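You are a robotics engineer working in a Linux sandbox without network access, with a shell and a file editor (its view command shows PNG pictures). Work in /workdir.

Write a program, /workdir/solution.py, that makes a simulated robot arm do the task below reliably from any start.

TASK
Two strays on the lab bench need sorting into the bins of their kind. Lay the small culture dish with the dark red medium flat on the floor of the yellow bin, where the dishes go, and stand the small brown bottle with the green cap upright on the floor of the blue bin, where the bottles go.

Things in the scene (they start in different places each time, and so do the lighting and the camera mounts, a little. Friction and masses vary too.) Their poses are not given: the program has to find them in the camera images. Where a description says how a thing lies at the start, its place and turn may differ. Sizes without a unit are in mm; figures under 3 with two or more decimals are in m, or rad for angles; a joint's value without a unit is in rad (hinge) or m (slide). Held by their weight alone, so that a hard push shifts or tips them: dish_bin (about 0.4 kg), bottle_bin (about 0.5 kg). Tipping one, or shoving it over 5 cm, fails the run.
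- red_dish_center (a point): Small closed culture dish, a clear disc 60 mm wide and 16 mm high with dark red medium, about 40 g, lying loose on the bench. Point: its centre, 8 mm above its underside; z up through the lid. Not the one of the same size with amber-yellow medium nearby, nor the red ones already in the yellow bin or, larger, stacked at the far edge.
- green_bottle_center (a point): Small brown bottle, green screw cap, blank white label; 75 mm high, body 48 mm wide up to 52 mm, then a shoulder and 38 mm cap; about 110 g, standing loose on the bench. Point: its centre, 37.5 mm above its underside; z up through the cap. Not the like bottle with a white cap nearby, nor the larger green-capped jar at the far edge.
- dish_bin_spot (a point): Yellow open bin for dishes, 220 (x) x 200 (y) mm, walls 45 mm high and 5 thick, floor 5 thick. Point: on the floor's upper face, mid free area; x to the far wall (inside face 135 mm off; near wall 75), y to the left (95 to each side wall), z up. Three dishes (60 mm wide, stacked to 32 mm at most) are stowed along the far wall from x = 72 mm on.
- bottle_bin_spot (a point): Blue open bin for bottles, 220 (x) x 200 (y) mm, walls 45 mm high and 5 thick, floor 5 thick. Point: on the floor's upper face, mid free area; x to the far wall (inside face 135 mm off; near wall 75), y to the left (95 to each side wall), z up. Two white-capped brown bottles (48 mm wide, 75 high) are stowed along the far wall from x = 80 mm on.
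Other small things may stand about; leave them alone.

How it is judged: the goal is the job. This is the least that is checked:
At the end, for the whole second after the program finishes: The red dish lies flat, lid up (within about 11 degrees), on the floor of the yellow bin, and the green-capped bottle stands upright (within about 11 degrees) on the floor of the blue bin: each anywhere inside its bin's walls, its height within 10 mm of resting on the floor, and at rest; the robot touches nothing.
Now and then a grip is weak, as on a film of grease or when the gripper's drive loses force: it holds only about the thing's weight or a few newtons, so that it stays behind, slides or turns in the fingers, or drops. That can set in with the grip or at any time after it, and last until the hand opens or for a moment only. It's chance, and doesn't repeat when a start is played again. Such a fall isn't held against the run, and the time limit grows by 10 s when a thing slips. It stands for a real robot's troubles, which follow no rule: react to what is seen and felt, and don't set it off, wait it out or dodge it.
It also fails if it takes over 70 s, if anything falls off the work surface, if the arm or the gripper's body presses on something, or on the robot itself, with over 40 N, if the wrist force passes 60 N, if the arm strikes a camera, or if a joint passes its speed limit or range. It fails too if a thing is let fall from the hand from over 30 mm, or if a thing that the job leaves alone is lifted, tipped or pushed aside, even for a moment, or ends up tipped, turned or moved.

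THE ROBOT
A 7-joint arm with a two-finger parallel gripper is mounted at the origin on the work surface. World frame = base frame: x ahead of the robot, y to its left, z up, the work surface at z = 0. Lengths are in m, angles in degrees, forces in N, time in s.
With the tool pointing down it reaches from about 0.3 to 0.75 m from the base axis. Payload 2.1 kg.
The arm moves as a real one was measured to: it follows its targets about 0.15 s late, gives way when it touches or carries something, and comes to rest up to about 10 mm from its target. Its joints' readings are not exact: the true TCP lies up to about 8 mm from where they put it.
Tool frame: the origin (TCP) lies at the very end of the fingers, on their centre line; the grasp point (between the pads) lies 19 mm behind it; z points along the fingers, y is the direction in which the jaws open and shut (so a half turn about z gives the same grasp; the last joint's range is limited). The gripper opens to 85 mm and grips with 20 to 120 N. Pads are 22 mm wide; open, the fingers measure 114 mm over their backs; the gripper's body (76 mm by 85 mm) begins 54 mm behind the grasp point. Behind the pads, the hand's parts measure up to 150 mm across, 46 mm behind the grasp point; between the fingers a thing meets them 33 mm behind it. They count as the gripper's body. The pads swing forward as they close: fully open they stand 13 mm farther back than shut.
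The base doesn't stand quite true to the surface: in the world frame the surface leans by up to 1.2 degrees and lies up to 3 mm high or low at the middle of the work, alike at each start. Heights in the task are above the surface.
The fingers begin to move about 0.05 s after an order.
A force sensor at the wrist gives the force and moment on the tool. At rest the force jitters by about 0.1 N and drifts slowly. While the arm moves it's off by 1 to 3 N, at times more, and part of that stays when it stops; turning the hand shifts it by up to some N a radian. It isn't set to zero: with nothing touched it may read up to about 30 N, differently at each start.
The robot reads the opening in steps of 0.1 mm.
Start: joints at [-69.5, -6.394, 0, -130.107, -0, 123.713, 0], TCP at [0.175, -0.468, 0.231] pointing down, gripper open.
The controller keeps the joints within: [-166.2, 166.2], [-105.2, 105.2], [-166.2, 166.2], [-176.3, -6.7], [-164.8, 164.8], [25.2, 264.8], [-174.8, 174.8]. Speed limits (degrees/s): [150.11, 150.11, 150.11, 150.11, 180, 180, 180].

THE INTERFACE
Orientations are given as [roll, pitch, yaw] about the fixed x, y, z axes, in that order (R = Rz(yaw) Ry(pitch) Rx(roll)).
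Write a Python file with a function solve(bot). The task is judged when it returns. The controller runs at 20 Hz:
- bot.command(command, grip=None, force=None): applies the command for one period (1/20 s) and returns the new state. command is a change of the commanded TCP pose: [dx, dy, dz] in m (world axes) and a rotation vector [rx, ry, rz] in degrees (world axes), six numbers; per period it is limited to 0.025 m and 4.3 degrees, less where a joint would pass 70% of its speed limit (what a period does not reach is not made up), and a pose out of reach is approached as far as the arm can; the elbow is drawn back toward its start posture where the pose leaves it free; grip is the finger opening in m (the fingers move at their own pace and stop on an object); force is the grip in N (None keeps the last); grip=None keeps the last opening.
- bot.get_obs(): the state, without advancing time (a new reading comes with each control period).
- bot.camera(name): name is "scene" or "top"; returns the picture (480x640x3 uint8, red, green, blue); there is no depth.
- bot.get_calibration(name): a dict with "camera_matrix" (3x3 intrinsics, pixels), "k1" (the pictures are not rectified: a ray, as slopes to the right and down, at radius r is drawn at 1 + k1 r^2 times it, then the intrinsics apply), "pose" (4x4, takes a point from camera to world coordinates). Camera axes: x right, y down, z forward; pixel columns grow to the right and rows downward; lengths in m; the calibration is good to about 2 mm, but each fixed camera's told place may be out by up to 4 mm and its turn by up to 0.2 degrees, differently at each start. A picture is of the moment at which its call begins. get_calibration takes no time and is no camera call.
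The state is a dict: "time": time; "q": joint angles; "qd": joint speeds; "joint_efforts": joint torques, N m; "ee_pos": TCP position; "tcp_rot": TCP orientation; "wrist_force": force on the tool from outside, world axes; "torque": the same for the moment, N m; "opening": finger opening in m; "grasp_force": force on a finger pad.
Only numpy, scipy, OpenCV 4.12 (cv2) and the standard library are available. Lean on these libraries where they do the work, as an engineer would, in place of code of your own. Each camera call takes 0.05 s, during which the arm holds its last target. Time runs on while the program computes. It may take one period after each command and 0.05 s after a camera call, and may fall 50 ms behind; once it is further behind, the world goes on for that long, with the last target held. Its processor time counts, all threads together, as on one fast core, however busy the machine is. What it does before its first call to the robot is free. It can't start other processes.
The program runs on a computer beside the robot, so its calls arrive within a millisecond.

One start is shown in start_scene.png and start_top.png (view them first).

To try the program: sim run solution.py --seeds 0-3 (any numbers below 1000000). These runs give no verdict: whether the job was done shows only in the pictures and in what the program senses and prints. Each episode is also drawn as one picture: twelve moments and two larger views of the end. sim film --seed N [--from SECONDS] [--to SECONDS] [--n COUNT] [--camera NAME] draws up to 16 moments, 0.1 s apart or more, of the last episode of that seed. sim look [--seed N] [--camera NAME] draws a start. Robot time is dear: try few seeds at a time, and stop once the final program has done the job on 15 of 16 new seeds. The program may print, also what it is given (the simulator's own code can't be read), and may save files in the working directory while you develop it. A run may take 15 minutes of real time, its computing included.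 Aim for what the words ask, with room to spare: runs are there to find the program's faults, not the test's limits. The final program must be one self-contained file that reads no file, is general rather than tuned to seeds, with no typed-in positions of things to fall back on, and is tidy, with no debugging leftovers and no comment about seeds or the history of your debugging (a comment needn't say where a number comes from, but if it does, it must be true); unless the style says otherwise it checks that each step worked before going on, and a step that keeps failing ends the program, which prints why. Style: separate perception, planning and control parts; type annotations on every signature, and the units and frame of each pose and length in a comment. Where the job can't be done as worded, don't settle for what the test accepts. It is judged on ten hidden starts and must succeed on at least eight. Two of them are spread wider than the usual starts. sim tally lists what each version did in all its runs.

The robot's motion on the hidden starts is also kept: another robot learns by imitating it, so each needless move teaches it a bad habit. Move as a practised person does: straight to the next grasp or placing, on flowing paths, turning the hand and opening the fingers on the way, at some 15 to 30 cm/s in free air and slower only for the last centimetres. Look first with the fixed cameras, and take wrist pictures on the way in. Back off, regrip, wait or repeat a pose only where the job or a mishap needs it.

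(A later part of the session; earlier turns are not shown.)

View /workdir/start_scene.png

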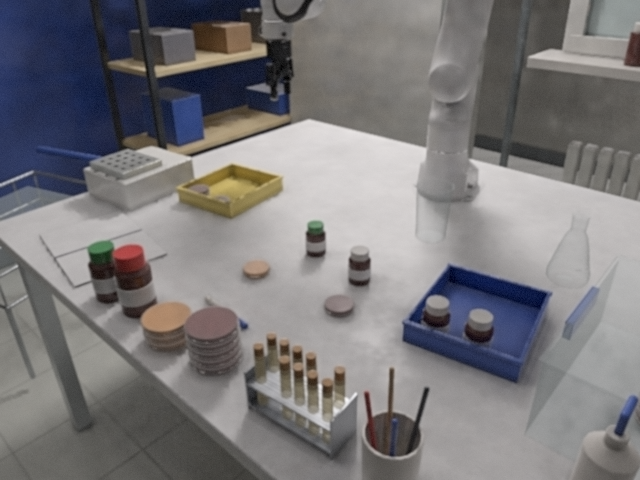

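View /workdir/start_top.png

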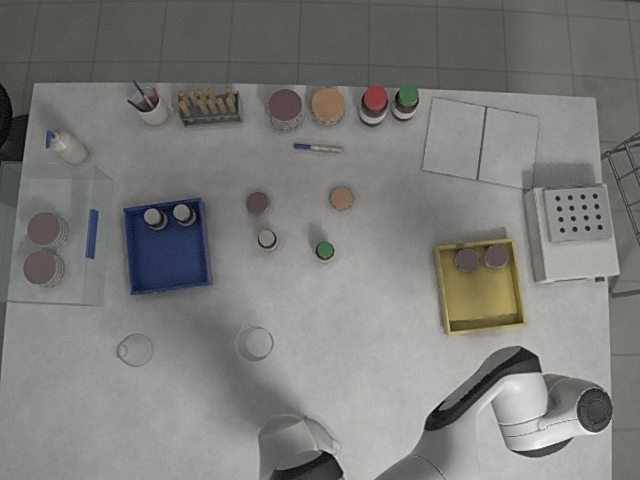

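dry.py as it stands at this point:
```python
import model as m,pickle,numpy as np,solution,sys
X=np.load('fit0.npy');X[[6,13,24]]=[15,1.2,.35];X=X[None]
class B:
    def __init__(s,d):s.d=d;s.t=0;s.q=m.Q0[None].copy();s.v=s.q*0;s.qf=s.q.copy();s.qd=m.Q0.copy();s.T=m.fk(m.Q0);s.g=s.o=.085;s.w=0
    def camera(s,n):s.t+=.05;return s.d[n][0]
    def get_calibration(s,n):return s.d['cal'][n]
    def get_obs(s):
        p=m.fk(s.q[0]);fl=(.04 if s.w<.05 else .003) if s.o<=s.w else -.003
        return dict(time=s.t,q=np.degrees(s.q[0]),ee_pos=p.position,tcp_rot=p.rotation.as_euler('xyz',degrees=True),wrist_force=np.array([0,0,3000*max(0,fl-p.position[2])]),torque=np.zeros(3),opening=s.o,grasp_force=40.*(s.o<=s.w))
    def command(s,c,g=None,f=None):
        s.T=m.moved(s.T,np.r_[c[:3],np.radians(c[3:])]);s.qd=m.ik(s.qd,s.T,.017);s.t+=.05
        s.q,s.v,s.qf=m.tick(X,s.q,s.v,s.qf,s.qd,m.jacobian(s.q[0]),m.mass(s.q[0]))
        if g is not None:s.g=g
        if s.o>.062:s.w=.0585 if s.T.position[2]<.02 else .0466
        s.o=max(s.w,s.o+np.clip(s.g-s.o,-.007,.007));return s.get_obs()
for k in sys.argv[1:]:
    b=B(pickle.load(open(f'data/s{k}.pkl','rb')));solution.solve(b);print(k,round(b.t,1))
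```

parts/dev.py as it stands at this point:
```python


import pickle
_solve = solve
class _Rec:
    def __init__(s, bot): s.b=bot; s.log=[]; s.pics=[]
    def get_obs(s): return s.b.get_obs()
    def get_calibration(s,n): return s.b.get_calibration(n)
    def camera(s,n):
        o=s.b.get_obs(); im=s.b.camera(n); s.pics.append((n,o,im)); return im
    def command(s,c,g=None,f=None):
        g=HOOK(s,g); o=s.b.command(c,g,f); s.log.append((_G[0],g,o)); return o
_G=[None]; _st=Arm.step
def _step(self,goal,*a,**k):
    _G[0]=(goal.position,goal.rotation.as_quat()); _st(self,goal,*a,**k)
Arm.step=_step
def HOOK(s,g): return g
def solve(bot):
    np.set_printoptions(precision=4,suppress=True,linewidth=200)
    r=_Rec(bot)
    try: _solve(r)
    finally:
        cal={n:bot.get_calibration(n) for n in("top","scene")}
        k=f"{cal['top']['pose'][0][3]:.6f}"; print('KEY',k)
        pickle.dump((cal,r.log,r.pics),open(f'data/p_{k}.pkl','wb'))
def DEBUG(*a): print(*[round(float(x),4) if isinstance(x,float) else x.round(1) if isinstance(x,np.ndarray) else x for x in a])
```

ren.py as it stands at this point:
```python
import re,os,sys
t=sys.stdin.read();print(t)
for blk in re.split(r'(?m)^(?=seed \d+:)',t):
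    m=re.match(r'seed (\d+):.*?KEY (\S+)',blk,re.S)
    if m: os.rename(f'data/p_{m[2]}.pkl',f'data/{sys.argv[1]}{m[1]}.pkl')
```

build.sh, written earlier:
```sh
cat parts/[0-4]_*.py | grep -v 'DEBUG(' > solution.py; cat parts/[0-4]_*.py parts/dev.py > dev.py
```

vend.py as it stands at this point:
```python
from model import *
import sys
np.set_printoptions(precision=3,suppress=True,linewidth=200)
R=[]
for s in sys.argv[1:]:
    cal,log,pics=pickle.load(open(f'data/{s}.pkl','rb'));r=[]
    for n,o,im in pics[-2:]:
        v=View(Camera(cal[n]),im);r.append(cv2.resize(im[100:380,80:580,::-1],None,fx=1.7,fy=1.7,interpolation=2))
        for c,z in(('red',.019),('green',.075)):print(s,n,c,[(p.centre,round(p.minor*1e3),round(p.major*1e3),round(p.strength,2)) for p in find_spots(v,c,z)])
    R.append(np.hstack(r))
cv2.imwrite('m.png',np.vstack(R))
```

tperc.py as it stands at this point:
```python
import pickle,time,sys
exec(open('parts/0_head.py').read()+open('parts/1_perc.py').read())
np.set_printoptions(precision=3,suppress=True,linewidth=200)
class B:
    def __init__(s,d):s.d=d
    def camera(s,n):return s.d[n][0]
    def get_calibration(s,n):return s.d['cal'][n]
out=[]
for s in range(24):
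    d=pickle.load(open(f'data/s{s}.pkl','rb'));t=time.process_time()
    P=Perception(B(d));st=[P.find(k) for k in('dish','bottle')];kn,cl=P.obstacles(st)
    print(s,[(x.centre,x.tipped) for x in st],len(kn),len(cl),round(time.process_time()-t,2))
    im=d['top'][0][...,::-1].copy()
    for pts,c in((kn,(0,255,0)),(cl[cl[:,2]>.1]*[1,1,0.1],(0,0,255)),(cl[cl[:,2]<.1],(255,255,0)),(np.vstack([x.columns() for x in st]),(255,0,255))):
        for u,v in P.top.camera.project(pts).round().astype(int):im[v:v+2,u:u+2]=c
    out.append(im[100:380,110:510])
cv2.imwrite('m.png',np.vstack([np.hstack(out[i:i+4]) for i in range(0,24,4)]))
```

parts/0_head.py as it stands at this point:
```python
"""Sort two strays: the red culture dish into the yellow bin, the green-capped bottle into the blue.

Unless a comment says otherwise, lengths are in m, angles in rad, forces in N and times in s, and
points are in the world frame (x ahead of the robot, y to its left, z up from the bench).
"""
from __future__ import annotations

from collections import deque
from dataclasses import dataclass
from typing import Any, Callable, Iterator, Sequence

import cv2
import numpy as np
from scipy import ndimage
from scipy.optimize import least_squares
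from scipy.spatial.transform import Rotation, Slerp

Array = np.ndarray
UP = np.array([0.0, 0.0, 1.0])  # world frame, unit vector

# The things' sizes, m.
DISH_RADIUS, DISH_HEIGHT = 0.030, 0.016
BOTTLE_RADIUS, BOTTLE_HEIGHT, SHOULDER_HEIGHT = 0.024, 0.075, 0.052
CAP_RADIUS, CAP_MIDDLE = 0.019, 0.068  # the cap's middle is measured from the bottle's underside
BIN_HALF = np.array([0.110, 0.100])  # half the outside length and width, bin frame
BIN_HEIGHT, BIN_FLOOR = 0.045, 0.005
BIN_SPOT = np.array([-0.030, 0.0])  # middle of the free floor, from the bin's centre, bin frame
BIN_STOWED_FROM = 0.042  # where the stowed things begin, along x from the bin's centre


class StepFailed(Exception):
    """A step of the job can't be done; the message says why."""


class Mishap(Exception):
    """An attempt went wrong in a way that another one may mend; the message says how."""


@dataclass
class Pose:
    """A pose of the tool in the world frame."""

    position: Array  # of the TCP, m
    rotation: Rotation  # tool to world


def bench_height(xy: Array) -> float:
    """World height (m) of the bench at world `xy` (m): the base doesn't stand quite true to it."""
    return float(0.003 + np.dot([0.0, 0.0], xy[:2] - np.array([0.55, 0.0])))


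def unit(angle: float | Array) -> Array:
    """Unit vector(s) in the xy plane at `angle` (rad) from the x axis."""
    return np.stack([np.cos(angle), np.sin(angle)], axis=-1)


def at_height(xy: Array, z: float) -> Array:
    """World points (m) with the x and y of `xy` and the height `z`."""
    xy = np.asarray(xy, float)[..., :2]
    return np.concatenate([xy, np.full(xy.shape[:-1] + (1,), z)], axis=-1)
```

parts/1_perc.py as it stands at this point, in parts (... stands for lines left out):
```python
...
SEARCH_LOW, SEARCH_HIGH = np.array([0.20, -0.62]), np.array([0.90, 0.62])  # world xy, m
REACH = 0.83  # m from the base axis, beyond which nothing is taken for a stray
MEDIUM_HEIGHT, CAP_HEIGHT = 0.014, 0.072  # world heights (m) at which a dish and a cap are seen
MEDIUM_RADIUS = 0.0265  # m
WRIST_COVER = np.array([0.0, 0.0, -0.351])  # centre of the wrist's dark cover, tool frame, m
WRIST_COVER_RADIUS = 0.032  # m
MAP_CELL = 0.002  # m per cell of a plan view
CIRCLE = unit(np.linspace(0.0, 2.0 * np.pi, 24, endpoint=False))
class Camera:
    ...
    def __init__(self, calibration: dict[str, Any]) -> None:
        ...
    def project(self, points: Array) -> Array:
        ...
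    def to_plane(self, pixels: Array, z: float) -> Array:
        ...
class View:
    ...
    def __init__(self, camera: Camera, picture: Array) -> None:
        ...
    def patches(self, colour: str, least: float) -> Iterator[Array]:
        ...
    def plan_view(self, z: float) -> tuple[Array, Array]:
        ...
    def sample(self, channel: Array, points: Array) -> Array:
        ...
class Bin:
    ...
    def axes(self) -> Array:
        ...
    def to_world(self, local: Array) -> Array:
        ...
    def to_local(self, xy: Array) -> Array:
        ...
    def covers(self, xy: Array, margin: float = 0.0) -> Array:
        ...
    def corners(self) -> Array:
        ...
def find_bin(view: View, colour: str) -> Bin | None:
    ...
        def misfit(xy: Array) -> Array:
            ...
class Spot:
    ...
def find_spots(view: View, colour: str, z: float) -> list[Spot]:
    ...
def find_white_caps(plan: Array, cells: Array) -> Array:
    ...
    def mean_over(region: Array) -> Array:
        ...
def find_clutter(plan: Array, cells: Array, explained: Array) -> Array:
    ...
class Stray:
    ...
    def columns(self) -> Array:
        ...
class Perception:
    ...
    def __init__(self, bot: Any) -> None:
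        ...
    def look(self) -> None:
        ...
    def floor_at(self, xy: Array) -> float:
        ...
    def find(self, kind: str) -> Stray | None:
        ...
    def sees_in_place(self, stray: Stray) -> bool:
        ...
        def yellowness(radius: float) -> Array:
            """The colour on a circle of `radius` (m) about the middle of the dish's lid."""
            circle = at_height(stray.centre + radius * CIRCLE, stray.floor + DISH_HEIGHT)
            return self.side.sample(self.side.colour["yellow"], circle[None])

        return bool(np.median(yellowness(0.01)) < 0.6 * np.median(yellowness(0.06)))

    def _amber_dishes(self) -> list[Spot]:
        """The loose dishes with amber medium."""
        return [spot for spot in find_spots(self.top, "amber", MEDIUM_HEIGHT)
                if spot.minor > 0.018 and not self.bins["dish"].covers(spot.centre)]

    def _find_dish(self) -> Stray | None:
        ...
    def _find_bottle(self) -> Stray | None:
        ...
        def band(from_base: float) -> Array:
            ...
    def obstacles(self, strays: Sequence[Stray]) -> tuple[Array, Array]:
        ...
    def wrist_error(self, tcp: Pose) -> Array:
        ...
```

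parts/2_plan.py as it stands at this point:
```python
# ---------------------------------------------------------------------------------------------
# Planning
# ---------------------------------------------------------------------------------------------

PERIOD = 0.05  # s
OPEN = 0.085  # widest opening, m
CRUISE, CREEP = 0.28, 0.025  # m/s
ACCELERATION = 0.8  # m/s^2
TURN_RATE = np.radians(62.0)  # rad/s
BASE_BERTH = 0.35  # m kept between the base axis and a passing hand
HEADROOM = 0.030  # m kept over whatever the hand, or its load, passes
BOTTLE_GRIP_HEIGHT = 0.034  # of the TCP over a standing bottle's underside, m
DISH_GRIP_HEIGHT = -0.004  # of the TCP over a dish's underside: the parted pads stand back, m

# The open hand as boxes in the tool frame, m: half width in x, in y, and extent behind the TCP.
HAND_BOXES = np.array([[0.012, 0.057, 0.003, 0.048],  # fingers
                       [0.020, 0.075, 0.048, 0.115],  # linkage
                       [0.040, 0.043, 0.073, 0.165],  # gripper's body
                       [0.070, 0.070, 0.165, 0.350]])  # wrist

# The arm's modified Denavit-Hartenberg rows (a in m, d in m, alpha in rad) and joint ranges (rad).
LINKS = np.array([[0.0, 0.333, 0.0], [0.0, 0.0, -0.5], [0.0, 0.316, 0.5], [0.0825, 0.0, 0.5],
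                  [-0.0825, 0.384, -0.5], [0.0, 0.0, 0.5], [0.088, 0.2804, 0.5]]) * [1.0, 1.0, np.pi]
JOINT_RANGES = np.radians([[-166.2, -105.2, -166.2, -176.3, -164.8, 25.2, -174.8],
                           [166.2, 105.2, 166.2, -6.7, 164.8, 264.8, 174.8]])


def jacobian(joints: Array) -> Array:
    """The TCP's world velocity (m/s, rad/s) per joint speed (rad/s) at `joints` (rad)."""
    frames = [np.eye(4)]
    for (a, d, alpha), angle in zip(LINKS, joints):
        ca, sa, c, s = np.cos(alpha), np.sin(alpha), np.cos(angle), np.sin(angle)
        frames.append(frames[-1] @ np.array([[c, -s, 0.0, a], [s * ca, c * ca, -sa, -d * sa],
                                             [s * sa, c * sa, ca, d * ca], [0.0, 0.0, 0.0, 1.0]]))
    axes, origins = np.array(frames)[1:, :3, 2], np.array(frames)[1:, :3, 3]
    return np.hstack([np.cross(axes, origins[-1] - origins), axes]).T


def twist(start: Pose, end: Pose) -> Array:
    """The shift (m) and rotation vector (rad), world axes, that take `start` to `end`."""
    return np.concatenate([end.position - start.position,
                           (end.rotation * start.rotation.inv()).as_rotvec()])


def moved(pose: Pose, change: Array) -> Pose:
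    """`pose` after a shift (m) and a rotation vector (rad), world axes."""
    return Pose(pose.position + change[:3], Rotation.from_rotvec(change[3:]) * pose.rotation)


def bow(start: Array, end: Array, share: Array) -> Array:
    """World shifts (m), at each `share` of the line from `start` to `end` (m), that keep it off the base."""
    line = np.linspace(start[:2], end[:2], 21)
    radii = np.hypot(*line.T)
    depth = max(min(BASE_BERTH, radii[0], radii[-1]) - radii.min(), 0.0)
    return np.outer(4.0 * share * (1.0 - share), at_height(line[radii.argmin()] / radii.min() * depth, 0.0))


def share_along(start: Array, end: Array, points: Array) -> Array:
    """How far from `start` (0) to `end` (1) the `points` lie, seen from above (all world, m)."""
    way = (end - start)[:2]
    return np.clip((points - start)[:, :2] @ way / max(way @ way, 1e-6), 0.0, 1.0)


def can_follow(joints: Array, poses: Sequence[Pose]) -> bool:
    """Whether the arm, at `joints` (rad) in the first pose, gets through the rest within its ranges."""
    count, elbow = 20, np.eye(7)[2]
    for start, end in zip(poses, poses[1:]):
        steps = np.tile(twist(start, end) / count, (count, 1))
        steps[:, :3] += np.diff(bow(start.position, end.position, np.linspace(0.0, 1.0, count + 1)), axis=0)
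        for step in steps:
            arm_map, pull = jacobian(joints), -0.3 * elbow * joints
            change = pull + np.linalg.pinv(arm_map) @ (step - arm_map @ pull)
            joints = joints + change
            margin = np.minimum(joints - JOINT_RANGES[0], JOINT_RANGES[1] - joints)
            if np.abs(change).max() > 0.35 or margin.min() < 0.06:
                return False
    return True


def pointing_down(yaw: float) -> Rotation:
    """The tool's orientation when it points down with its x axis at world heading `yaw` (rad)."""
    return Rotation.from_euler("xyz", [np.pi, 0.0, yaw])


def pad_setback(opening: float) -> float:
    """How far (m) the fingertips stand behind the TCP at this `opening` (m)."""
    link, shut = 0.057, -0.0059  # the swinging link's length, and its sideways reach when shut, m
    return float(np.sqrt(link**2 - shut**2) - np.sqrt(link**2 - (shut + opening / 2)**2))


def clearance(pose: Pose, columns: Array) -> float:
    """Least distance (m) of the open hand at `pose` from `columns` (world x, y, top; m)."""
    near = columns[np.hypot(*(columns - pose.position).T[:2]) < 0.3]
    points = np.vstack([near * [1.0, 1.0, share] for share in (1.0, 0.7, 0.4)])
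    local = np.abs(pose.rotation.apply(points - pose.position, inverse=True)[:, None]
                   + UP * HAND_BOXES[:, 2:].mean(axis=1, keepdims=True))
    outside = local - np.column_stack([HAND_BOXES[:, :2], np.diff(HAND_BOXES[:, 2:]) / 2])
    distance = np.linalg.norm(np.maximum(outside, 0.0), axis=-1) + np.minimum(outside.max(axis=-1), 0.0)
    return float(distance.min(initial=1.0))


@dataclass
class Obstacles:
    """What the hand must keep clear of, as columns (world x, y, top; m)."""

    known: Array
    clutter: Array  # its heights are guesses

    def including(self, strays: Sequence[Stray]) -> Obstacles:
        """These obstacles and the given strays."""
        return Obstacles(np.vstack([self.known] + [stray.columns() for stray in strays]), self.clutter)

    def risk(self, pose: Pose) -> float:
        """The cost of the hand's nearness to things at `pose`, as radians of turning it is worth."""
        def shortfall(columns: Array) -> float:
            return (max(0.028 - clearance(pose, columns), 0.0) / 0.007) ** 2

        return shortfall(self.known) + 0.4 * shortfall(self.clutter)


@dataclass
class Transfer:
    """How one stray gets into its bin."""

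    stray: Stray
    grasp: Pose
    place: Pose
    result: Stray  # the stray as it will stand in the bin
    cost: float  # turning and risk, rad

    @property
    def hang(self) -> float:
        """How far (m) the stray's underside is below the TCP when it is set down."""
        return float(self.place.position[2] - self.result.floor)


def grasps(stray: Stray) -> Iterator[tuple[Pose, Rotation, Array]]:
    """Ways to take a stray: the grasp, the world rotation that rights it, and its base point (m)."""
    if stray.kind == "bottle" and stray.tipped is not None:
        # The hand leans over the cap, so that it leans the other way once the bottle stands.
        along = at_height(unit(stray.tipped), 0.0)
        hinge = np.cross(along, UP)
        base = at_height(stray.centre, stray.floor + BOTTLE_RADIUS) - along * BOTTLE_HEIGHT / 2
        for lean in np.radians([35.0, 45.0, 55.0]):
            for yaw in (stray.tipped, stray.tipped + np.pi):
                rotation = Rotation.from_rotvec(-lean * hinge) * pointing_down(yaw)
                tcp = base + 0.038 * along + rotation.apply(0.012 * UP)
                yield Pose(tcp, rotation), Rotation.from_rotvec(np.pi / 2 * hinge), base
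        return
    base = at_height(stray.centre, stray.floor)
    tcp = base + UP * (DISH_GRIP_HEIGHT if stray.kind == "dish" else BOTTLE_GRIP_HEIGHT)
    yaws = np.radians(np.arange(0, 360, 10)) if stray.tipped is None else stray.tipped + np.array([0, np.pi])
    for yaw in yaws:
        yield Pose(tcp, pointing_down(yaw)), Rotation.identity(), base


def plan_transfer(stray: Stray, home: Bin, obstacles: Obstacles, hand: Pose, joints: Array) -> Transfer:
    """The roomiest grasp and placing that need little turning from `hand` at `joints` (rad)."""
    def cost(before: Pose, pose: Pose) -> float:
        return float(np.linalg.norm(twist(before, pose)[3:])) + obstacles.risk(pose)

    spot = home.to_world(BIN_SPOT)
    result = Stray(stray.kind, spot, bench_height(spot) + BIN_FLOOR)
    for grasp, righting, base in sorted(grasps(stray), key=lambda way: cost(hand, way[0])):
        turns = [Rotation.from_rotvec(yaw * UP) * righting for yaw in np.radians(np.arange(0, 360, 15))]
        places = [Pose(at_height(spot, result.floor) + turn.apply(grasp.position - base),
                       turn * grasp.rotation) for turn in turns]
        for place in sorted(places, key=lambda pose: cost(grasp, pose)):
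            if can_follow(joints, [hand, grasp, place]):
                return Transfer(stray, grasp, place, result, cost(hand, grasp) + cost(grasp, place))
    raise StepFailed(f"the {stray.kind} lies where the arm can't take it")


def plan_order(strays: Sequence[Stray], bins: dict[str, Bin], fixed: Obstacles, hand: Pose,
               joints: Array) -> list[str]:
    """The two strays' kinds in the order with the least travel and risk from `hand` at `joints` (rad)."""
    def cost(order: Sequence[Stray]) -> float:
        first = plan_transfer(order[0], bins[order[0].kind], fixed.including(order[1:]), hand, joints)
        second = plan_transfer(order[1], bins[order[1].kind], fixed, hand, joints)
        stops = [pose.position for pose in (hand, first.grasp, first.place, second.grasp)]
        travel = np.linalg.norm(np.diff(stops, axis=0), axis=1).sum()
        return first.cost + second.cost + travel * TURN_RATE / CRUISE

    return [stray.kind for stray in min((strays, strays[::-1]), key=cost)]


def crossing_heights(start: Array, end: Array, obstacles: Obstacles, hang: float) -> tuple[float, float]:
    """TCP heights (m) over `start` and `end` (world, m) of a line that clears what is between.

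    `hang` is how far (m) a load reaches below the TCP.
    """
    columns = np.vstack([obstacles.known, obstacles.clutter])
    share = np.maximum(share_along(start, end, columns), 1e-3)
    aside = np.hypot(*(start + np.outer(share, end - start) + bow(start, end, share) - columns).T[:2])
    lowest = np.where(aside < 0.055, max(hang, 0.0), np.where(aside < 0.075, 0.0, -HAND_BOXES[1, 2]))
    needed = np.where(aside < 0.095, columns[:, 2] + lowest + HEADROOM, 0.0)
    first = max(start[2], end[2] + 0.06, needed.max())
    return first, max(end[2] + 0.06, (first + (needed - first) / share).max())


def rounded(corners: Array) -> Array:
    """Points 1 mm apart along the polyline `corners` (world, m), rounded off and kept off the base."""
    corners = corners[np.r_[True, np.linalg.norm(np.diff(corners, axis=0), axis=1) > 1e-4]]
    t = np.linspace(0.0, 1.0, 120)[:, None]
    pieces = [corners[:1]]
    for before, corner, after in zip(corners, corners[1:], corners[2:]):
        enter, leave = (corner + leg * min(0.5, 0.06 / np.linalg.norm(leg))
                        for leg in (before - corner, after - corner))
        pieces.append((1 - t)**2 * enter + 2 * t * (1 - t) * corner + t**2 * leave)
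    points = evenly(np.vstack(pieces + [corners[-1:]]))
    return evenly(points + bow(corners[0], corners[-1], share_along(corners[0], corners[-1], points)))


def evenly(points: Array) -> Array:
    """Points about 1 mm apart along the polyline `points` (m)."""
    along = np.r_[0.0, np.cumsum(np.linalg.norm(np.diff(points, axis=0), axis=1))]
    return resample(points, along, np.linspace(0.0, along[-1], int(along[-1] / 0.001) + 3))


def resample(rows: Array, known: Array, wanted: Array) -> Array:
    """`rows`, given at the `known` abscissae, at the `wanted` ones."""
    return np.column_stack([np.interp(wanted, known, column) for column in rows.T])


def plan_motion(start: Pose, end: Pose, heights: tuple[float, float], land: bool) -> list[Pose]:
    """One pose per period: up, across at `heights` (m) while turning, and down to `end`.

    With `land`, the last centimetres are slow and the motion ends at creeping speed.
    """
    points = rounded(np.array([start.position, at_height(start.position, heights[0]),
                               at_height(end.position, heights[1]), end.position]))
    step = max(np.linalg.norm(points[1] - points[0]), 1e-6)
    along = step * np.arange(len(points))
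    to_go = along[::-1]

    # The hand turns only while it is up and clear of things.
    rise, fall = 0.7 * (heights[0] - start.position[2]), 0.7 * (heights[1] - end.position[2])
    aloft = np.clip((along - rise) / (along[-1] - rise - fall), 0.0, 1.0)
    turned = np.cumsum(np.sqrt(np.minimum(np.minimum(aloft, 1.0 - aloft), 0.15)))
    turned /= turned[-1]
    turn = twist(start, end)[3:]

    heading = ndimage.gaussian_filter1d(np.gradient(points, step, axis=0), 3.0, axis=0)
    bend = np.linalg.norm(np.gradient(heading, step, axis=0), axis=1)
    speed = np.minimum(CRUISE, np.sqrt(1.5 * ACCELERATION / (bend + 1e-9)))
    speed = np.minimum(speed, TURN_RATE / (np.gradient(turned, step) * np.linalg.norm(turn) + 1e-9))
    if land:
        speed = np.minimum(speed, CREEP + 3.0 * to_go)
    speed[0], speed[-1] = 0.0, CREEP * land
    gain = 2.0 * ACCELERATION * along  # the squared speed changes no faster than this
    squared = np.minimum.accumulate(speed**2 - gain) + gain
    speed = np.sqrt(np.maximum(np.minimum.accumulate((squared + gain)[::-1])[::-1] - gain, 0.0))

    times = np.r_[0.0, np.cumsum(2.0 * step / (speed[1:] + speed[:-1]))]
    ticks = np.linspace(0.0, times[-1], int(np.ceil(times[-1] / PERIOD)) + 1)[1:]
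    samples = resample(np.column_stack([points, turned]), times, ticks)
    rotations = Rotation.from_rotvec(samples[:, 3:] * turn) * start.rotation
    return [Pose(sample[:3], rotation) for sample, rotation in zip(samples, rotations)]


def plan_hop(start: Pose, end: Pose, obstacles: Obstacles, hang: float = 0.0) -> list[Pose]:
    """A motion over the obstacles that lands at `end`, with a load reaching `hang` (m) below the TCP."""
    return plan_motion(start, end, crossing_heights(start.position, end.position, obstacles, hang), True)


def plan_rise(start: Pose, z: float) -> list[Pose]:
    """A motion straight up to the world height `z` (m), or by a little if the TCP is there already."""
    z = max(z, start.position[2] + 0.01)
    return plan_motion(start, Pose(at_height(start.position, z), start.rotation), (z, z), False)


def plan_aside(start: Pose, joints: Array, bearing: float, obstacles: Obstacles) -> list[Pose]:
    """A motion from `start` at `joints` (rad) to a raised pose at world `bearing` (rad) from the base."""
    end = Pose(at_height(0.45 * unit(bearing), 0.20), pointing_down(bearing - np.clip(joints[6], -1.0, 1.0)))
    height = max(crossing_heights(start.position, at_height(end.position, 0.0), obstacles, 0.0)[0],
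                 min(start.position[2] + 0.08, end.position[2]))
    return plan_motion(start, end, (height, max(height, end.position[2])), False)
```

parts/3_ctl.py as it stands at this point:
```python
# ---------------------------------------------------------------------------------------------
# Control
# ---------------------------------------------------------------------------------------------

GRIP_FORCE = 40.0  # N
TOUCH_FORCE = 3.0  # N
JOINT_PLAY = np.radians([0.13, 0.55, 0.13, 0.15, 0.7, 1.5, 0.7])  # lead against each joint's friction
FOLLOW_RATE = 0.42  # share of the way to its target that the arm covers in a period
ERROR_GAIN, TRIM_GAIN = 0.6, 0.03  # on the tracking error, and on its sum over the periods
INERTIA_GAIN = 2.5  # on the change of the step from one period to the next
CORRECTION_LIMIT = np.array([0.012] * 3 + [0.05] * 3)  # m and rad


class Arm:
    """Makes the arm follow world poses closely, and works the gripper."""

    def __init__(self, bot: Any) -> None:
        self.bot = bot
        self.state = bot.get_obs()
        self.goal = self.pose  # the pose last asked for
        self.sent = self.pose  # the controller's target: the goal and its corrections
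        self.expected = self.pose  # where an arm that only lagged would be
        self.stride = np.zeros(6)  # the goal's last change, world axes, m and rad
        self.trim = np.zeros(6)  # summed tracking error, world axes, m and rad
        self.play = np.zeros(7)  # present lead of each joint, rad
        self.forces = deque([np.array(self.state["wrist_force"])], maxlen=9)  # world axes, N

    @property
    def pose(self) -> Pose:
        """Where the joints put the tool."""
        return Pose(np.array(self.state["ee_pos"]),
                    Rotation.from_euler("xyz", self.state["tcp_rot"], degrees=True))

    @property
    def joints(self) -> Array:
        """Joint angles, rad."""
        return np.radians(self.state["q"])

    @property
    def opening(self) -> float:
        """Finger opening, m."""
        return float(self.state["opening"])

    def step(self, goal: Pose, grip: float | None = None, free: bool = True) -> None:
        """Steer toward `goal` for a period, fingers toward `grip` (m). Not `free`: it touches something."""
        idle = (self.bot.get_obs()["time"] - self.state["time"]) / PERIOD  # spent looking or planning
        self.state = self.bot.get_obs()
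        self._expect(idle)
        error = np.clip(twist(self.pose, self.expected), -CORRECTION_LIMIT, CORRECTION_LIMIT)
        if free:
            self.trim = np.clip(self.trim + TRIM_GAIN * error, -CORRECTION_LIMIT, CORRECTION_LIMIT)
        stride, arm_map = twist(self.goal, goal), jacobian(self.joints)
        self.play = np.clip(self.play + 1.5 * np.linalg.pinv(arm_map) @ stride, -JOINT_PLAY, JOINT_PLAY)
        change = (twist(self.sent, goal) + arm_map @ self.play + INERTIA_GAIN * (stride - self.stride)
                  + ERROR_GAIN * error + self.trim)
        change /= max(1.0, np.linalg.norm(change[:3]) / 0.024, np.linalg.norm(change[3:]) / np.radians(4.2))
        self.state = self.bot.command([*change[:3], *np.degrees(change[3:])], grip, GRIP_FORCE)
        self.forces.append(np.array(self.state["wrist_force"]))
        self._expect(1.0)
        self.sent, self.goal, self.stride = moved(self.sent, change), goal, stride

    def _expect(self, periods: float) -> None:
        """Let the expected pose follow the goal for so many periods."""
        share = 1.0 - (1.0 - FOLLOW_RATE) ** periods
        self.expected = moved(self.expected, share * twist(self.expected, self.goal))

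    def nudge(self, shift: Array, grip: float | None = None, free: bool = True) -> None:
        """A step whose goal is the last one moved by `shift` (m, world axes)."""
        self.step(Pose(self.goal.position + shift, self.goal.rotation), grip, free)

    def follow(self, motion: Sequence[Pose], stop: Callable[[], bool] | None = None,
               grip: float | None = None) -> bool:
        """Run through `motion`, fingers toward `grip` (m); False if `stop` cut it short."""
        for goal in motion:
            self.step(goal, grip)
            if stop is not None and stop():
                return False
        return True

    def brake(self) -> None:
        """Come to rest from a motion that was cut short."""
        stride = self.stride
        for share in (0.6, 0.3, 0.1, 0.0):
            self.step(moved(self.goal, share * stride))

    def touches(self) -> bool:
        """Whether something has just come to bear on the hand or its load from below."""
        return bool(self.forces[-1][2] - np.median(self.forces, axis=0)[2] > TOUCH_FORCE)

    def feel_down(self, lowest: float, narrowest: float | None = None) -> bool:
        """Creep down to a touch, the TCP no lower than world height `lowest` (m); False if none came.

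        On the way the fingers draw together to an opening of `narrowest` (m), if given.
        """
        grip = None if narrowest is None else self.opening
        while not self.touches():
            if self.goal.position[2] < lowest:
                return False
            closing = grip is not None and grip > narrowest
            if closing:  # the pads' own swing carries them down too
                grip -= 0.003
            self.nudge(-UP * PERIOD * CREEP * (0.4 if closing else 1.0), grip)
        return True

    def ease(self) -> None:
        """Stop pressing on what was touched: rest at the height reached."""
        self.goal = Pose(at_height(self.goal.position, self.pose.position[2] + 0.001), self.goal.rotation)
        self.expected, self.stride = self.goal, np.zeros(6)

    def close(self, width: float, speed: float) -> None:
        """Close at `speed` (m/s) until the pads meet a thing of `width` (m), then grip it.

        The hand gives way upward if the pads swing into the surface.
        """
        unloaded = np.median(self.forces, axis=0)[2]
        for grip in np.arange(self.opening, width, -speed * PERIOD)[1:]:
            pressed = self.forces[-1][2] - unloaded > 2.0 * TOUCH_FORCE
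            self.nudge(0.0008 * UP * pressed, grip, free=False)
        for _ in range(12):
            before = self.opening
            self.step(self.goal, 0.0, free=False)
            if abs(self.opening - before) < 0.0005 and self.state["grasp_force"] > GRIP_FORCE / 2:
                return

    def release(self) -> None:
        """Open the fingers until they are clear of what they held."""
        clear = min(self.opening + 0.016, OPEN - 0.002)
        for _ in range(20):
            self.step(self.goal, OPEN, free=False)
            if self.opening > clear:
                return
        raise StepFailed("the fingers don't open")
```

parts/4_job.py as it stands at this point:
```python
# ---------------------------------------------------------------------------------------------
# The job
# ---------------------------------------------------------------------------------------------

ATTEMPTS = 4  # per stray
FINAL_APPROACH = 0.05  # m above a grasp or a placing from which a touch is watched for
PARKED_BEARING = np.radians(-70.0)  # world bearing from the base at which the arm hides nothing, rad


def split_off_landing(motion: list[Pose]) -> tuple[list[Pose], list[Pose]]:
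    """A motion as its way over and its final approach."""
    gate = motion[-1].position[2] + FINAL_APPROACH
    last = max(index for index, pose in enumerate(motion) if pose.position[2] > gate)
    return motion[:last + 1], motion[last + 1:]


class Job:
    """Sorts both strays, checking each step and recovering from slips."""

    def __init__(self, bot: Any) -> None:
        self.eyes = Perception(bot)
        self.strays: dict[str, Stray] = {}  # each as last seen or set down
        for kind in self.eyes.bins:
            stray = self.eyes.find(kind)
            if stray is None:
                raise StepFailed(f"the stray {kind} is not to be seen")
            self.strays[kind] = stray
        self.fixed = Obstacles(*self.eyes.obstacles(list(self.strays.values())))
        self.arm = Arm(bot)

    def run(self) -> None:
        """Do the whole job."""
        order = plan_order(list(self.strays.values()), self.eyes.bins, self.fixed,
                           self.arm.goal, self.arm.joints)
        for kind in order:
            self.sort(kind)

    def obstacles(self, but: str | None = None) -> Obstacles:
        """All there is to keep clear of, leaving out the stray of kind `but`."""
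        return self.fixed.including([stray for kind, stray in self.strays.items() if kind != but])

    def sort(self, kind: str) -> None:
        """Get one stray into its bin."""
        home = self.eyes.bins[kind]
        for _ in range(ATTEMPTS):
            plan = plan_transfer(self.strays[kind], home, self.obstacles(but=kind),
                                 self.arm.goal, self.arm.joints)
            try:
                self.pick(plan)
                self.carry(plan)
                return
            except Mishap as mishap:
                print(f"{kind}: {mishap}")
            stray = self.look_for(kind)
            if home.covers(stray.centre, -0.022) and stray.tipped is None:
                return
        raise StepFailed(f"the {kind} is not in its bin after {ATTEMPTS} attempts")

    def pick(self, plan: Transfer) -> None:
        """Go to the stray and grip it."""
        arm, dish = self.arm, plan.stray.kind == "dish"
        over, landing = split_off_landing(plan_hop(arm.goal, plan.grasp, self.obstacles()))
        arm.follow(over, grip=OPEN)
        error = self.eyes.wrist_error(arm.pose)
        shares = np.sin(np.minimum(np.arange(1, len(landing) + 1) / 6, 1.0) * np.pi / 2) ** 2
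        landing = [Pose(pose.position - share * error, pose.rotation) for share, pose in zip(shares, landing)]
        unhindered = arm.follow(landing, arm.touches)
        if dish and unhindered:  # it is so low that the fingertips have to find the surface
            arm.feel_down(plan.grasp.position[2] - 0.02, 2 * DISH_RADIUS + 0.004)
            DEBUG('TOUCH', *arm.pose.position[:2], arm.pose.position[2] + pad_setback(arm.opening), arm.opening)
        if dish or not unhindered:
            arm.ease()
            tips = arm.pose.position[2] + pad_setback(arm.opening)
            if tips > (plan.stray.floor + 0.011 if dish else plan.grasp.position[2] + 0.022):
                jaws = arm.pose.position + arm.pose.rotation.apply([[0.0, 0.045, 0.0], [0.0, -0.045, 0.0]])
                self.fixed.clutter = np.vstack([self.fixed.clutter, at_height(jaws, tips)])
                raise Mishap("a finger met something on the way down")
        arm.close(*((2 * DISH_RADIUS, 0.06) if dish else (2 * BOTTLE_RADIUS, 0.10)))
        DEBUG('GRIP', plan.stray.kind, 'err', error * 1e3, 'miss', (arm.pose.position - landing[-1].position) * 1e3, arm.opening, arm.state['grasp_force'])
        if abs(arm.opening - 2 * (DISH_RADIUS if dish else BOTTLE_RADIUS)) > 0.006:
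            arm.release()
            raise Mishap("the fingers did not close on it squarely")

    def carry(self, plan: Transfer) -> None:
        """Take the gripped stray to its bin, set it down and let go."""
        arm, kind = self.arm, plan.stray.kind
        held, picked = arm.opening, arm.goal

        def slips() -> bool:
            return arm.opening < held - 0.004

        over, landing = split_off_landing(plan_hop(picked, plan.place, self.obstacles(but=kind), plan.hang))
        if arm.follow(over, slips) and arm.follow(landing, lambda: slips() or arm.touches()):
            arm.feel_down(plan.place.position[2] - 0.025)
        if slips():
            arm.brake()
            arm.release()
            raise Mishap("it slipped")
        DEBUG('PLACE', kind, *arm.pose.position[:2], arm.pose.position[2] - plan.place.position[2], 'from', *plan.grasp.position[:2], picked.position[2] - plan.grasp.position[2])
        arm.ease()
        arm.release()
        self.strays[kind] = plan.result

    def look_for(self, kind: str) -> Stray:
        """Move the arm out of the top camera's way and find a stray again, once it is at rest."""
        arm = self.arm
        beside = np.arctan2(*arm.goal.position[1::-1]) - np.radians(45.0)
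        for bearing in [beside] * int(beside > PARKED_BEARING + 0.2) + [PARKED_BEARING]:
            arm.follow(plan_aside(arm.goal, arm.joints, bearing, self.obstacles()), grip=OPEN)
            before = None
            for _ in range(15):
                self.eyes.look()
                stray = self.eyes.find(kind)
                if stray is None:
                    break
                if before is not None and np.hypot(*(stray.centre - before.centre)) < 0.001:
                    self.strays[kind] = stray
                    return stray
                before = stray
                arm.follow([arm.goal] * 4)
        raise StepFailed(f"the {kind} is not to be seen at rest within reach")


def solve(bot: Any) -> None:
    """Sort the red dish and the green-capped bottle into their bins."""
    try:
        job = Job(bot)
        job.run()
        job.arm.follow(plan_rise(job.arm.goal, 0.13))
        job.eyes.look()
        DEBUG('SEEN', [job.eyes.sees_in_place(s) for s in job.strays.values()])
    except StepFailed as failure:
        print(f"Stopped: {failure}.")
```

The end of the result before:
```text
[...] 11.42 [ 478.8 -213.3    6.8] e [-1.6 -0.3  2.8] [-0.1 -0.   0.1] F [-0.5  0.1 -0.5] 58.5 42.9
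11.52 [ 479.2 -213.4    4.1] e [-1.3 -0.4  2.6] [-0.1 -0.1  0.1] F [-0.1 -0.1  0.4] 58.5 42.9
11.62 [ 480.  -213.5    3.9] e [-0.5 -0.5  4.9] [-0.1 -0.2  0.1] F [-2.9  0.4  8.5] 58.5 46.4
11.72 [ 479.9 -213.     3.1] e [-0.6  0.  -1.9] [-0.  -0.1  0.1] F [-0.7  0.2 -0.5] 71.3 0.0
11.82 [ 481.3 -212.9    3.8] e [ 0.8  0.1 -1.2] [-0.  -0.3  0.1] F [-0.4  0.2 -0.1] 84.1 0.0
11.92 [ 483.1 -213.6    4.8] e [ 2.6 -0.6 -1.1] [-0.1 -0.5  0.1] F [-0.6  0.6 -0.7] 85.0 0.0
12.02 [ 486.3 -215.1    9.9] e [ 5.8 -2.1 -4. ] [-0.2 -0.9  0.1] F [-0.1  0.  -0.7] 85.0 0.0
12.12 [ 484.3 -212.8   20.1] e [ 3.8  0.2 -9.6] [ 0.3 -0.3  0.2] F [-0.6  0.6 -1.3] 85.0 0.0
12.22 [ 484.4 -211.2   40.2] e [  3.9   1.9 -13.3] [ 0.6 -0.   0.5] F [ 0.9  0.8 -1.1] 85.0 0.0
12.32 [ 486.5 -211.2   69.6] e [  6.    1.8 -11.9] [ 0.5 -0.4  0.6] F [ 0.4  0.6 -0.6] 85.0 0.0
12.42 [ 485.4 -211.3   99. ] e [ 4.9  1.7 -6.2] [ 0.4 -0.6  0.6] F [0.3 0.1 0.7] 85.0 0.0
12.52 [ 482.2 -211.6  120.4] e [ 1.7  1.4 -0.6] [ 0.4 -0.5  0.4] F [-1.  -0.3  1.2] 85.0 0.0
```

```bash
cd /workdir; cat > peaks.py <<'E'
import pickle,numpy as np,sys
for s in sys.argv[1:]:
    cal,log,pics=pickle.load(open(f'data/{s}.pkl','rb'));f0=log[0][2]['wrist_force']
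    print(s,[(round(o['time'],2),round(o['wrist_force'][2]-f0[2]),round(o['opening']*1e3),round(o['ee_pos'][2]*1e3)) for G,g,o in log if np.linalg.norm(o['wrist_force']-f0)>9])
E
python3 peaks.py r1 r2 r7 r10
python3 - <<'E'
s=open('parts/0_head.py').read()
s=s.replace("0.003 + np.dot([0.0, 0.0]","0.0045 + np.dot([-0.003, 0.008]")
open('parts/0_head.py','w').write(s)

s=open('parts/1_perc.py').read()
s=s.replace('''    def _amber_dishes(''','''    def find_unmoved(self, stray: Stray, earlier: View) -> Stray | None:
        """`stray`, if the latest side picture shows it about where the `earlier` one did."""
        colour, z = ("red", MEDIUM_HEIGHT) if stray.kind == "dish" else ("green", CAP_HEIGHT)
        then, now = ([spot for spot in find_spots(view, colour, z)
                      if np.hypot(*(spot.centre - stray.centre)) < 0.03] for view in (earlier, self.side))
        if not (then and now) or stray.tipped is not None:
            return None
        shift = now[0].centre - then[0].centre
        return Stray(stray.kind, stray.centre + shift, stray.floor) if np.hypot(*shift) < 0.008 else None

    def _amber_dishes(''')
open('parts/1_perc.py','w').write(s)

s=open('parts/2_plan.py').read()
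a=s.index('def crossing_heights');b=s.index('    lowest = np.where')
s=s[:a]+'''def crossing_heights(origin: Pose, target: Pose, obstacles: Obstacles, hang: float) -> tuple[float, float]:
    """World TCP heights (m) over `origin` and `target` of a line that clears what is between them.

    `hang` is how far (m) a load reaches below the TCP.
    """
    start, end = origin.position, target.position
    columns = np.vstack([obstacles.known, obstacles.clutter])
    share = np.maximum(share_along(start, end, columns), 1e-3)
    aside = np.hypot(*(start + np.outer(share, end - start) + bow(start, end, share) - columns).T[:2])
    aside -= 0.2 * max(np.hypot(*pose.rotation.apply(UP)[:2]) for pose in (origin, target))  # a leaning hand
'''+s[b:]
s=s.replace("crossing_heights(start.position, end.position, obstacles, hang)","crossing_heights(start, end, obstacles, hang)")
a=s.index('    height = max(crossing_heights(start.position')
s=s[:a]+'''    height = max(start.position[2], end.position[2])
    return plan_motion(start, end, (height, height), False)


'''
s=s.replace("bearing: float, obstacles: Obstacles) ->","bearing: float) ->").replace("to a raised pose at world `bearing` (rad) from the base","above everything to the world `bearing` (rad)")
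s=s.replace('''        turns = [Rotation''','''        if clearance(grasp, obstacles.known) < -0.004:
            continue
        turns = [Rotation''')
open('parts/2_plan.py','w').write(s)

s=open('parts/3_ctl.py').read()
s=s.replace("= 0.6, 0.03","= 0.5, 0.03").replace("INERTIA_GAIN = 2.5","INERTIA_GAIN = 2.2")
s=s.replace('''        return bool(self.forces[-1][2] - np.median(self.forces, axis=0)[2] > TOUCH_FORCE)''','''        noise = 20.0 * np.linalg.norm(self.stride[:3]) / PERIOD  # N; the reading errs more at speed
        return bool(self.forces[-1][2] - np.median(self.forces, axis=0)[2] > TOUCH_FORCE + noise)''').replace("TOUCH_FORCE = 3.0","TOUCH_FORCE = 2.5")
s=s.replace('''    def step(''','''    @property
    def grips_firmly(self) -> bool:
        """Whether the pads press with a good part of the force asked for."""
        return bool(self.state["grasp_force"] > GRIP_FORCE / 2)

    def step(''').replace('0.0005 and self.state["grasp_force"] > GRIP_FORCE / 2','0.0005 and self.grips_firmly')
open('parts/3_ctl.py','w').write(s)

s=open('parts/4_job.py').read()
a=s.index('        for kind in order:');b=s.index('    def obstacles')
s=s[:a]+'''        for kind in order:
            self.sort(kind)
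        self.rise_and_look()
        for kind in order:
            if not self.eyes.sees_in_place(self.strays[kind]) and not self.is_sorted(self.eyes.find(kind)):
                self.strays[kind] = self.look_for(kind)
                self.sort(kind)
                self.rise_and_look()
        print("Both strays are in their bins.")

'''+s[b:]
a=s.index('    def sort(');b=s.index('    def pick(')
s=s[:a]+'''    def is_sorted(self, stray: Stray | None) -> bool:
        """Whether `stray` rests as it should inside its bin."""
        return (stray is not None and stray.tipped is None
                and bool(self.eyes.bins[stray.kind].covers(stray.centre, -0.022)))

    def sort(self, kind: str) -> None:
        """Get one stray into its bin, unless it is there."""
        attempts = 0
        while not self.is_sorted(self.strays[kind]):
            attempts += 1
            if attempts > ATTEMPTS:
                raise StepFailed(f"the {kind} is not in its bin after {ATTEMPTS} attempts")
            plan = plan_transfer(self.strays[kind], self.eyes.bins[kind], self.obstacles(but=kind),
                                 self.arm.goal, self.arm.joints)
            DEBUG('PLAN', self.arm.state['time'], plan.stray, plan.grasp.rotation.as_euler('xyz', degrees=True), plan.place.rotation.as_euler('xyz', degrees=True), *[clearance(p, self.obstacles(kind).known) for p in (plan.grasp, plan.place)])
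            try:
                self.reach(plan)
                self.grip(plan)
                self.carry(plan)
                self.strays[kind] = plan.result
            except Mishap as mishap:
                print(f"The {kind}: {mishap}.")
                DEBUG('at', self.arm.state['time'], self.arm.pose.position * 1e3)
                self.strays[kind] = self.find_again(plan)

'''+'''    def reach(self, plan: Transfer) -> None:
        """Bring the open fingers down around the stray."""
        arm, dish = self.arm, plan.stray.kind == "dish"
        over, landing = split_off_landing(plan_hop(arm.goal, plan.grasp, self.obstacles()))
        arm.follow(over, grip=OPEN)
        error = self.eyes.wrist_error(arm.pose)
        shares = np.sin(np.minimum(np.arange(1, len(landing) + 1) / 6, 1.0) * np.pi / 2) ** 2
        landing = [Pose(pose.position - share * error, pose.rotation) for share, pose in zip(shares, landing)]
        DEBUG('err', error * 1e3, setattr(self, 'aim', landing[-1].position))
        if not arm.follow(landing, arm.touches):
            arm.ease()
            arm.follow([arm.goal] * 3)
            if arm.feel_down(plan.grasp.position[2]):
                arm.ease()
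                if arm.pose.position[2] > plan.grasp.position[2] + (0.002 if dish else 0.009):
                    jaws = arm.pose.position + arm.pose.rotation.apply(FINGERTIPS)
                    self.fixed.clutter = np.vstack([self.fixed.clutter, jaws])
                    raise Mishap("a finger met something on the way down")
        if dish:  # it is so low that the fingertips have to find the surface
            arm.feel_down(plan.grasp.position[2] - 0.02, 2 * DISH_RADIUS + 0.004)
            DEBUG('TOUCH', *arm.pose.position[:2], arm.pose.position[2] + pad_setback(arm.opening), arm.opening)
            arm.ease()

    def grip(self, plan: Transfer) -> None:
        """Close the fingers on the stray, once more if the grip comes out weak."""
        arm = self.arm
        width, speed = (2 * DISH_RADIUS, 0.05) if plan.stray.kind == "dish" else (2 * BOTTLE_RADIUS, 0.10)
        for _ in range(2):
            arm.close(width, speed)
            DEBUG('GRIP', plan.stray.kind, 'miss', (arm.pose.position - self.aim) * 1e3, arm.opening, arm.state['grasp_force'])
            square = abs(arm.opening - width) < 0.006
            if square and arm.grips_firmly:
                return
            arm.release()
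            if not square:
                raise Mishap("the fingers did not close on it squarely")
        raise Mishap("the grip stays weak")

    def carry(self, plan: Transfer) -> None:
        """Take the gripped stray to its bin, set it down and let go."""
        arm, picked = self.arm, self.arm.goal
        if not self.bring(plan, 0.0):
            arm.brake()
            DEBUG('SLIP', arm.state['time'], arm.opening, arm.state['grasp_force'], (arm.goal.position - picked.position) * 1e3)
            if arm.opening > EMPTY and np.hypot(*(arm.goal.position - picked.position)[:2]) < 0.015:
                self.set_down(picked.position[2])
                raise Mishap("it began to slip and was put back")
            if arm.opening < EMPTY or not self.bring(plan, MOST_SAG):
                arm.brake()
                arm.release()
                raise Mishap("it slipped out of the fingers")
        if not self.set_down(plan.place.position[2]):
            raise Mishap("it did not meet the bin's floor at the height expected")

    def bring(self, plan: Transfer, sag: float) -> bool:
        """Carry the stray, hanging up to `sag` (m) low, to just over its place; False if the grip gives."""
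        arm, held, firm = self.arm, self.arm.opening, self.arm.grips_firmly
        place = Pose(plan.place.position + sag * UP, plan.place.rotation)
        if np.linalg.norm((place.position - arm.goal.position) / [0.02, 0.02, 0.045]) < 1.0 and sag:
            return True

        def gives() -> bool:
            return arm.opening < EMPTY if sag else arm.opening < held - 0.004 or firm and not arm.grips_firmly

        over, landing = split_off_landing(
            plan_hop(arm.goal, place, self.obstacles(but=plan.stray.kind), plan.hang + sag))
        if arm.follow(over, gives) and not arm.follow(landing, lambda: gives() or arm.touches()):
            if not gives() and arm.pose.position[2] > plan.place.position[2] + HEIGHT_DOUBT:
                arm.ease()  # so early a touch has to be felt again before the fingers open
                arm.follow([arm.goal] * 3)
        return not gives()

    def set_down(self, z: float) -> bool:
        """Lower the load to a touch and let go; True if that came near the world TCP height `z` (m)."""
        arm = self.arm
        touched = arm.feel_down(z - 0.015)
        as_expected = touched and abs(arm.pose.position[2] - z) < HEIGHT_DOUBT
        DEBUG('PLACE', *arm.pose.position[:2], arm.pose.position[2] - z, touched)
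        arm.ease()
        arm.release()
        return as_expected

    def rise_and_look(self) -> None:
        """Lift the hand clear of the things and take new pictures."""
        if self.arm.goal.position[2] < CLEAR_HEIGHT - 0.01:
            self.arm.follow(plan_rise(self.arm.goal, CLEAR_HEIGHT), grip=OPEN)
        self.eyes.look()

    def find_again(self, plan: Transfer) -> Stray:
        """Find a stray after a mishap: from the side if it is at either end of its way, else from above."""
        earlier = self.eyes.side
        self.rise_and_look()
        if self.eyes.sees_in_place(plan.result):
            return plan.result
        return self.eyes.find_unmoved(plan.stray, earlier) or self.look_for(plan.stray.kind)

    def look_for(self, kind: str) -> Stray:
        """Move the arm out of the top camera's way and find a stray, once it is at rest."""
        arm = self.arm
        beside = np.arctan2(arm.goal.position[1], arm.goal.position[0]) - np.radians(45.0)
        for bearing in (beside, PARKED_BEARING) if beside > PARKED_BEARING + 0.2 else (PARKED_BEARING,):
            arm.follow(plan_aside(arm.goal, arm.joints, bearing), grip=OPEN)
            before = None
            for _ in range(15):
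                self.eyes.look()
                stray = self.eyes.find(kind)
                DEBUG('LOOK', arm.state['time'], stray)
                if stray is None:
                    break
                if before is not None and np.hypot(*(stray.centre - before.centre)) < 0.001:
                    return stray
                before = stray
                arm.follow([arm.goal] * 4)
        raise StepFailed(f"the {kind} is not to be seen at rest within reach")


def solve(bot: Any) -> None:
    """Sort the red dish and the green-capped bottle into their bins."""
    try:
        Job(bot).run()
    except StepFailed as failure:
        print(f"Stopped: {failure}.")
'''
s=s.replace("arm, held, firm = self.arm, self.arm.opening, self.arm.grips_firmly","arm, held = self.arm, self.arm.opening").replace("or firm and not","or not")
s=s.replace("PARKED_BEARING =","""CLEAR_HEIGHT = 0.12  # world height of the TCP at which the hand is clear of the strays, m
HEIGHT_DOUBT = 0.009  # m by which a placing may miss its height before it has to be looked at
EMPTY = 0.030  # opening below which the fingers hold nothing, m
MOST_SAG = 0.036  # m that a thing can slide down in the fingers and still be held
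FINGERTIPS = np.array([[0.0, 0.045, -0.013], [0.0, -0.045, -0.013]])  # of the open hand, tool frame, m
PARKED_BEARING =""",1)
open('parts/4_job.py','w').write(s)
E
sh build.sh; python3 dry.py 3 && sim run dev.py --seeds 3-6,8,9 | python3 ren.py r | tee -a all.log
```

```text
r1 [(3.12, 22, 67, -3), (5.72, 22, 59, 3), (11.77, 17, 47, 45), (11.82, 9, 47, 45)]
r2 [(3.79, 9, 67, -2), (4.09, 9, 59, 1), (6.69, 31, 59, 9), (12.69, 9, 46, 40)]
r7 [(6.02, 12, 46, 43), (8.87, 8, 64, -2), (8.92, 11, 64, -2), (11.62, 9, 59, 4)]
r10 [(5.76, 19, 47, 40), (8.81, 8, 64, -2), (8.86, 12, 64, -2)]
Both strays are in their bins.
3 34.0
seed 3: ran (15.6 s, 0.2 s of it while the program computed)
  peaks (forces smoothed over 0.04 s; joint_speed as a share of its limit): {'wrist_N': 19.48, 'joint_speed': 0.36}
  printed:
    PLAN 0.1917 Stray(kind='bottle', centre=array([0.704 , 0.1162]), floor=0.004967757518336249, tipped=None) [180.   0. -50.] [180.   0. -50.] 0.0647 0.0269
    err [-1.4 -4.1  0. ] None
    GRIP bottle miss [ 5.3 -0.3 -2.4] 0.0464 41.0299
    PLACE 0.5345 0.2971 -0.0018 True
    PLAN 7.55 Stray(kind='dish', centre=array([0.5076, 0.1205]), floor=0.005591020525205962, tipped=None) [-180.    0.  -70.] [-180.    0.  -25.] 0.0261 0.0232
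    err [-1.  -4.8  0. ] None
    TOUCH 0.5068 0.1244 0.0059 0.0641
    GRIP dish miss [-0.8 -1.1  0.6] 0.0585 42.815
    PLACE 0.4337 -0.3404 0.0006 True
    Both strays are in their bins.
    KEY 0.319593
seed 4: ran (15.07 s, 0.12 s of it while the program computed)
  peaks (forces smoothed over 0.04 s; joint_speed as a share of its limit): {'wrist_N': 17.61, 'joint_speed': 0.31}
  printed:
    PLAN 0.1 Stray(kind='dish', centre=array([ 0.6765, -0.0732]), floor=0.003534623901048641, tipped=None) [-180.    0.  -80.] [-180.    0.  -35.] 0.0385 0.0234
    err [-5.  -1.3  0. ] None
    TOUCH 0.6845 -0.0731 0.0027 0.064
    GRIP dish miss [ 3.4 -2.  -0.8] 0.0585 43.0437
    PLACE 0.5165 0.3 0.0002 True
    PLAN 7.475 Stray(kind='bottle', centre=array([0.6072, 0.1183]), floor=0.005274486670077489, tipped=None) [-180.    0.  -70.] [-180.    0.  -40.] 0.0288 0.0332
    err [-2.9 -3.2  0. ] None
    GRIP bottle miss [ 0.9 -0.2  0. ] 0.0463 42.0068
    PLACE 0.427 -0.2133 0.0006 True
    Both strays are in their bins.
    KEY 0.310538
seed 5: ran (14.62 s, 0.12 s of it while the program computed)
  peaks (forces smoothed over 0.04 s; joint_speed as a share of its limit): {'wrist_N': 17.7, 'joint_speed': 0.44}
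  printed:
    PLAN 0.1 Stray(kind='dish', centre=array([ 0.5662, -0.1444]), floor=0.0032964050583990322, tipped=None) [-180.    0.  -70.] [-180.    0.  -25.] 0.0834 0.023
    err [-2.6 -1.2  0. ] None
    TOUCH 0.5693 -0.1418 0.0032 0.0672
    GRIP dish miss [ 1.9 -2.5  0.1] 0.0585 43.8115
    PLACE 0.445 -0.3959 0.0012 True
    PLAN 6.275 Stray(kind='bottle', centre=array([0.6714, 0.1059]), floor=0.004983224824834201, tipped=None) [-180.    0.  -20.] [-180.    0.  -20.] 0.0399 0.042
    err [-2.3 -3.1  0. ] None
    GRIP bottle miss [ 2.5 -1.7 -0.1] 0.0463 41.1791
    PLACE 0.5183 0.2817 0.0004 True
    Both strays are in their bins.
    KEY 0.297184
seed 6: ran (13.65 s, 0.2 s of it while the program computed)
  peaks (forces smoothed over 0.04 s; joint_speed as a share of its limit): {'wrist_N': 13.54, 'joint_speed': 0.47}
  printed:
    PLAN 0.2083 Stray(kind='bottle', centre=array([ 0.4746, -0.0829]), floor=0.004062879141958044, tipped=None) [-180.    0.  -70.] [-180.    0.  -40.] 0.0329 0.0299
    err [-1.6 -1.9  0. ] None
    GRIP bottle miss [ 0.5  1.2 -1.4] 0.0464 41.7523
    PLACE 0.4689 -0.2487 -0.0009 True
    PLAN 5.7 Stray(kind='dish', centre=array([0.5454, 0.0228]), floor=0.004696431053087739, tipped=None) [-180.    0.  -40.] [-180.    0.  -25.] 0.0287 0.0233
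    err [-1.5 -2.2  0. ] None
    TOUCH 0.5478 0.0247 0.0044 0.064
    GRIP dish miss [ 3.9 -0.5  0.4] 0.0585 42.8266
    PLACE 0.588 0.3511 0.0002 True
    Both strays are in their bins.
    KEY 0.289283
seed 8: ran (14.91 s, 0.16 s of it while the program computed)
  peaks (forces smoothed over 0.04 s; joint_speed as a share of its limit): {'wrist_N': 24.56, 'joint_speed': 0.31}
  printed:
    PLAN 0.175 Stray(kind='dish', centre=array([0.5158, 0.1491]), floor=0.0057959325967203235, tipped=None) [-180.    0.  -70.] [-180.    0.  -10.] 0.0429 0.023
    err [-2.1 -5.1  0. ] None
    TOUCH 0.5202 0.1564 0.0058 0.064
    GRIP dish miss [2.9 1.9 0.2] 0.0585 42.8203
    PLACE 0.3859 0.3183 0.0011 True
    PLAN 6.9083 Stray(kind='bottle', centre=array([ 0.5618, -0.0128]), floor=0.004362086515519686, tipped=None) [180.   0.   0.] [180.   0.   0.] 0.0289 0.0424
    err [-2.1 -3.7  0. ] None
    GRIP bottle miss [1.9 0.1 0.4] 0.0463 41.0392
    PLACE 0.4675 -0.3441 0.0011 True
    Both strays are in their bins.
    KEY 0.293378
seed 9: ran (15.2 s, 0.15 s of it while the program computed)
  peaks (forces smoothed over 0.04 s; joint_speed as a share of its limit): {'wrist_N': 22.93, 'joint_speed': 0.38}
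  printed:
    PLAN 0.1667 Stray(kind='dish', centre=array([ 0.5334, -0.0243]), floor=0.004355542885385046, tipped=None) [-180.    0. -110.] [ 180.    0. -170.] 0.0257 0.0253
    err [1.7 0.7 0. ] None
    TOUCH 0.5319 -0.0222 0.0042 0.0642
    GRIP dish miss [0.8 2.6 0.1] 0.0585 42.8102
    PLACE 0.431 -0.2421 0.0002 True
    PLAN 6.65 Stray(kind='bottle', centre=array([ 0.7017, -0.0444]), floor=0.0036900506831396324, tipped=None) [-180.    0. -170.] [-180.    0. -140.] 0.0532 0.0278
    err [1.2 1.1 0. ] None
    GRIP bottle miss [ 3.6 -2.5 -0.4] 0.0463 41.8998
    PLACE 0.5987 0.2417 0.0002 True
    Both strays are in their bins.
    KEY 0.306543
seed 3 drawn, picture: /workdir/pics/film_44_3.png
seed 4 drawn, picture: /workdir/pics/film_44_4.png
seed 5 drawn, picture: /workdir/pics/film_44_5.png
seed 6 drawn, picture: /workdir/pics/film_44_6.png
seed 8 drawn, picture: /workdir/pics/film_44_8.png
seed 9 drawn, picture: /workdir/pics/film_44_9.png
6 run
```

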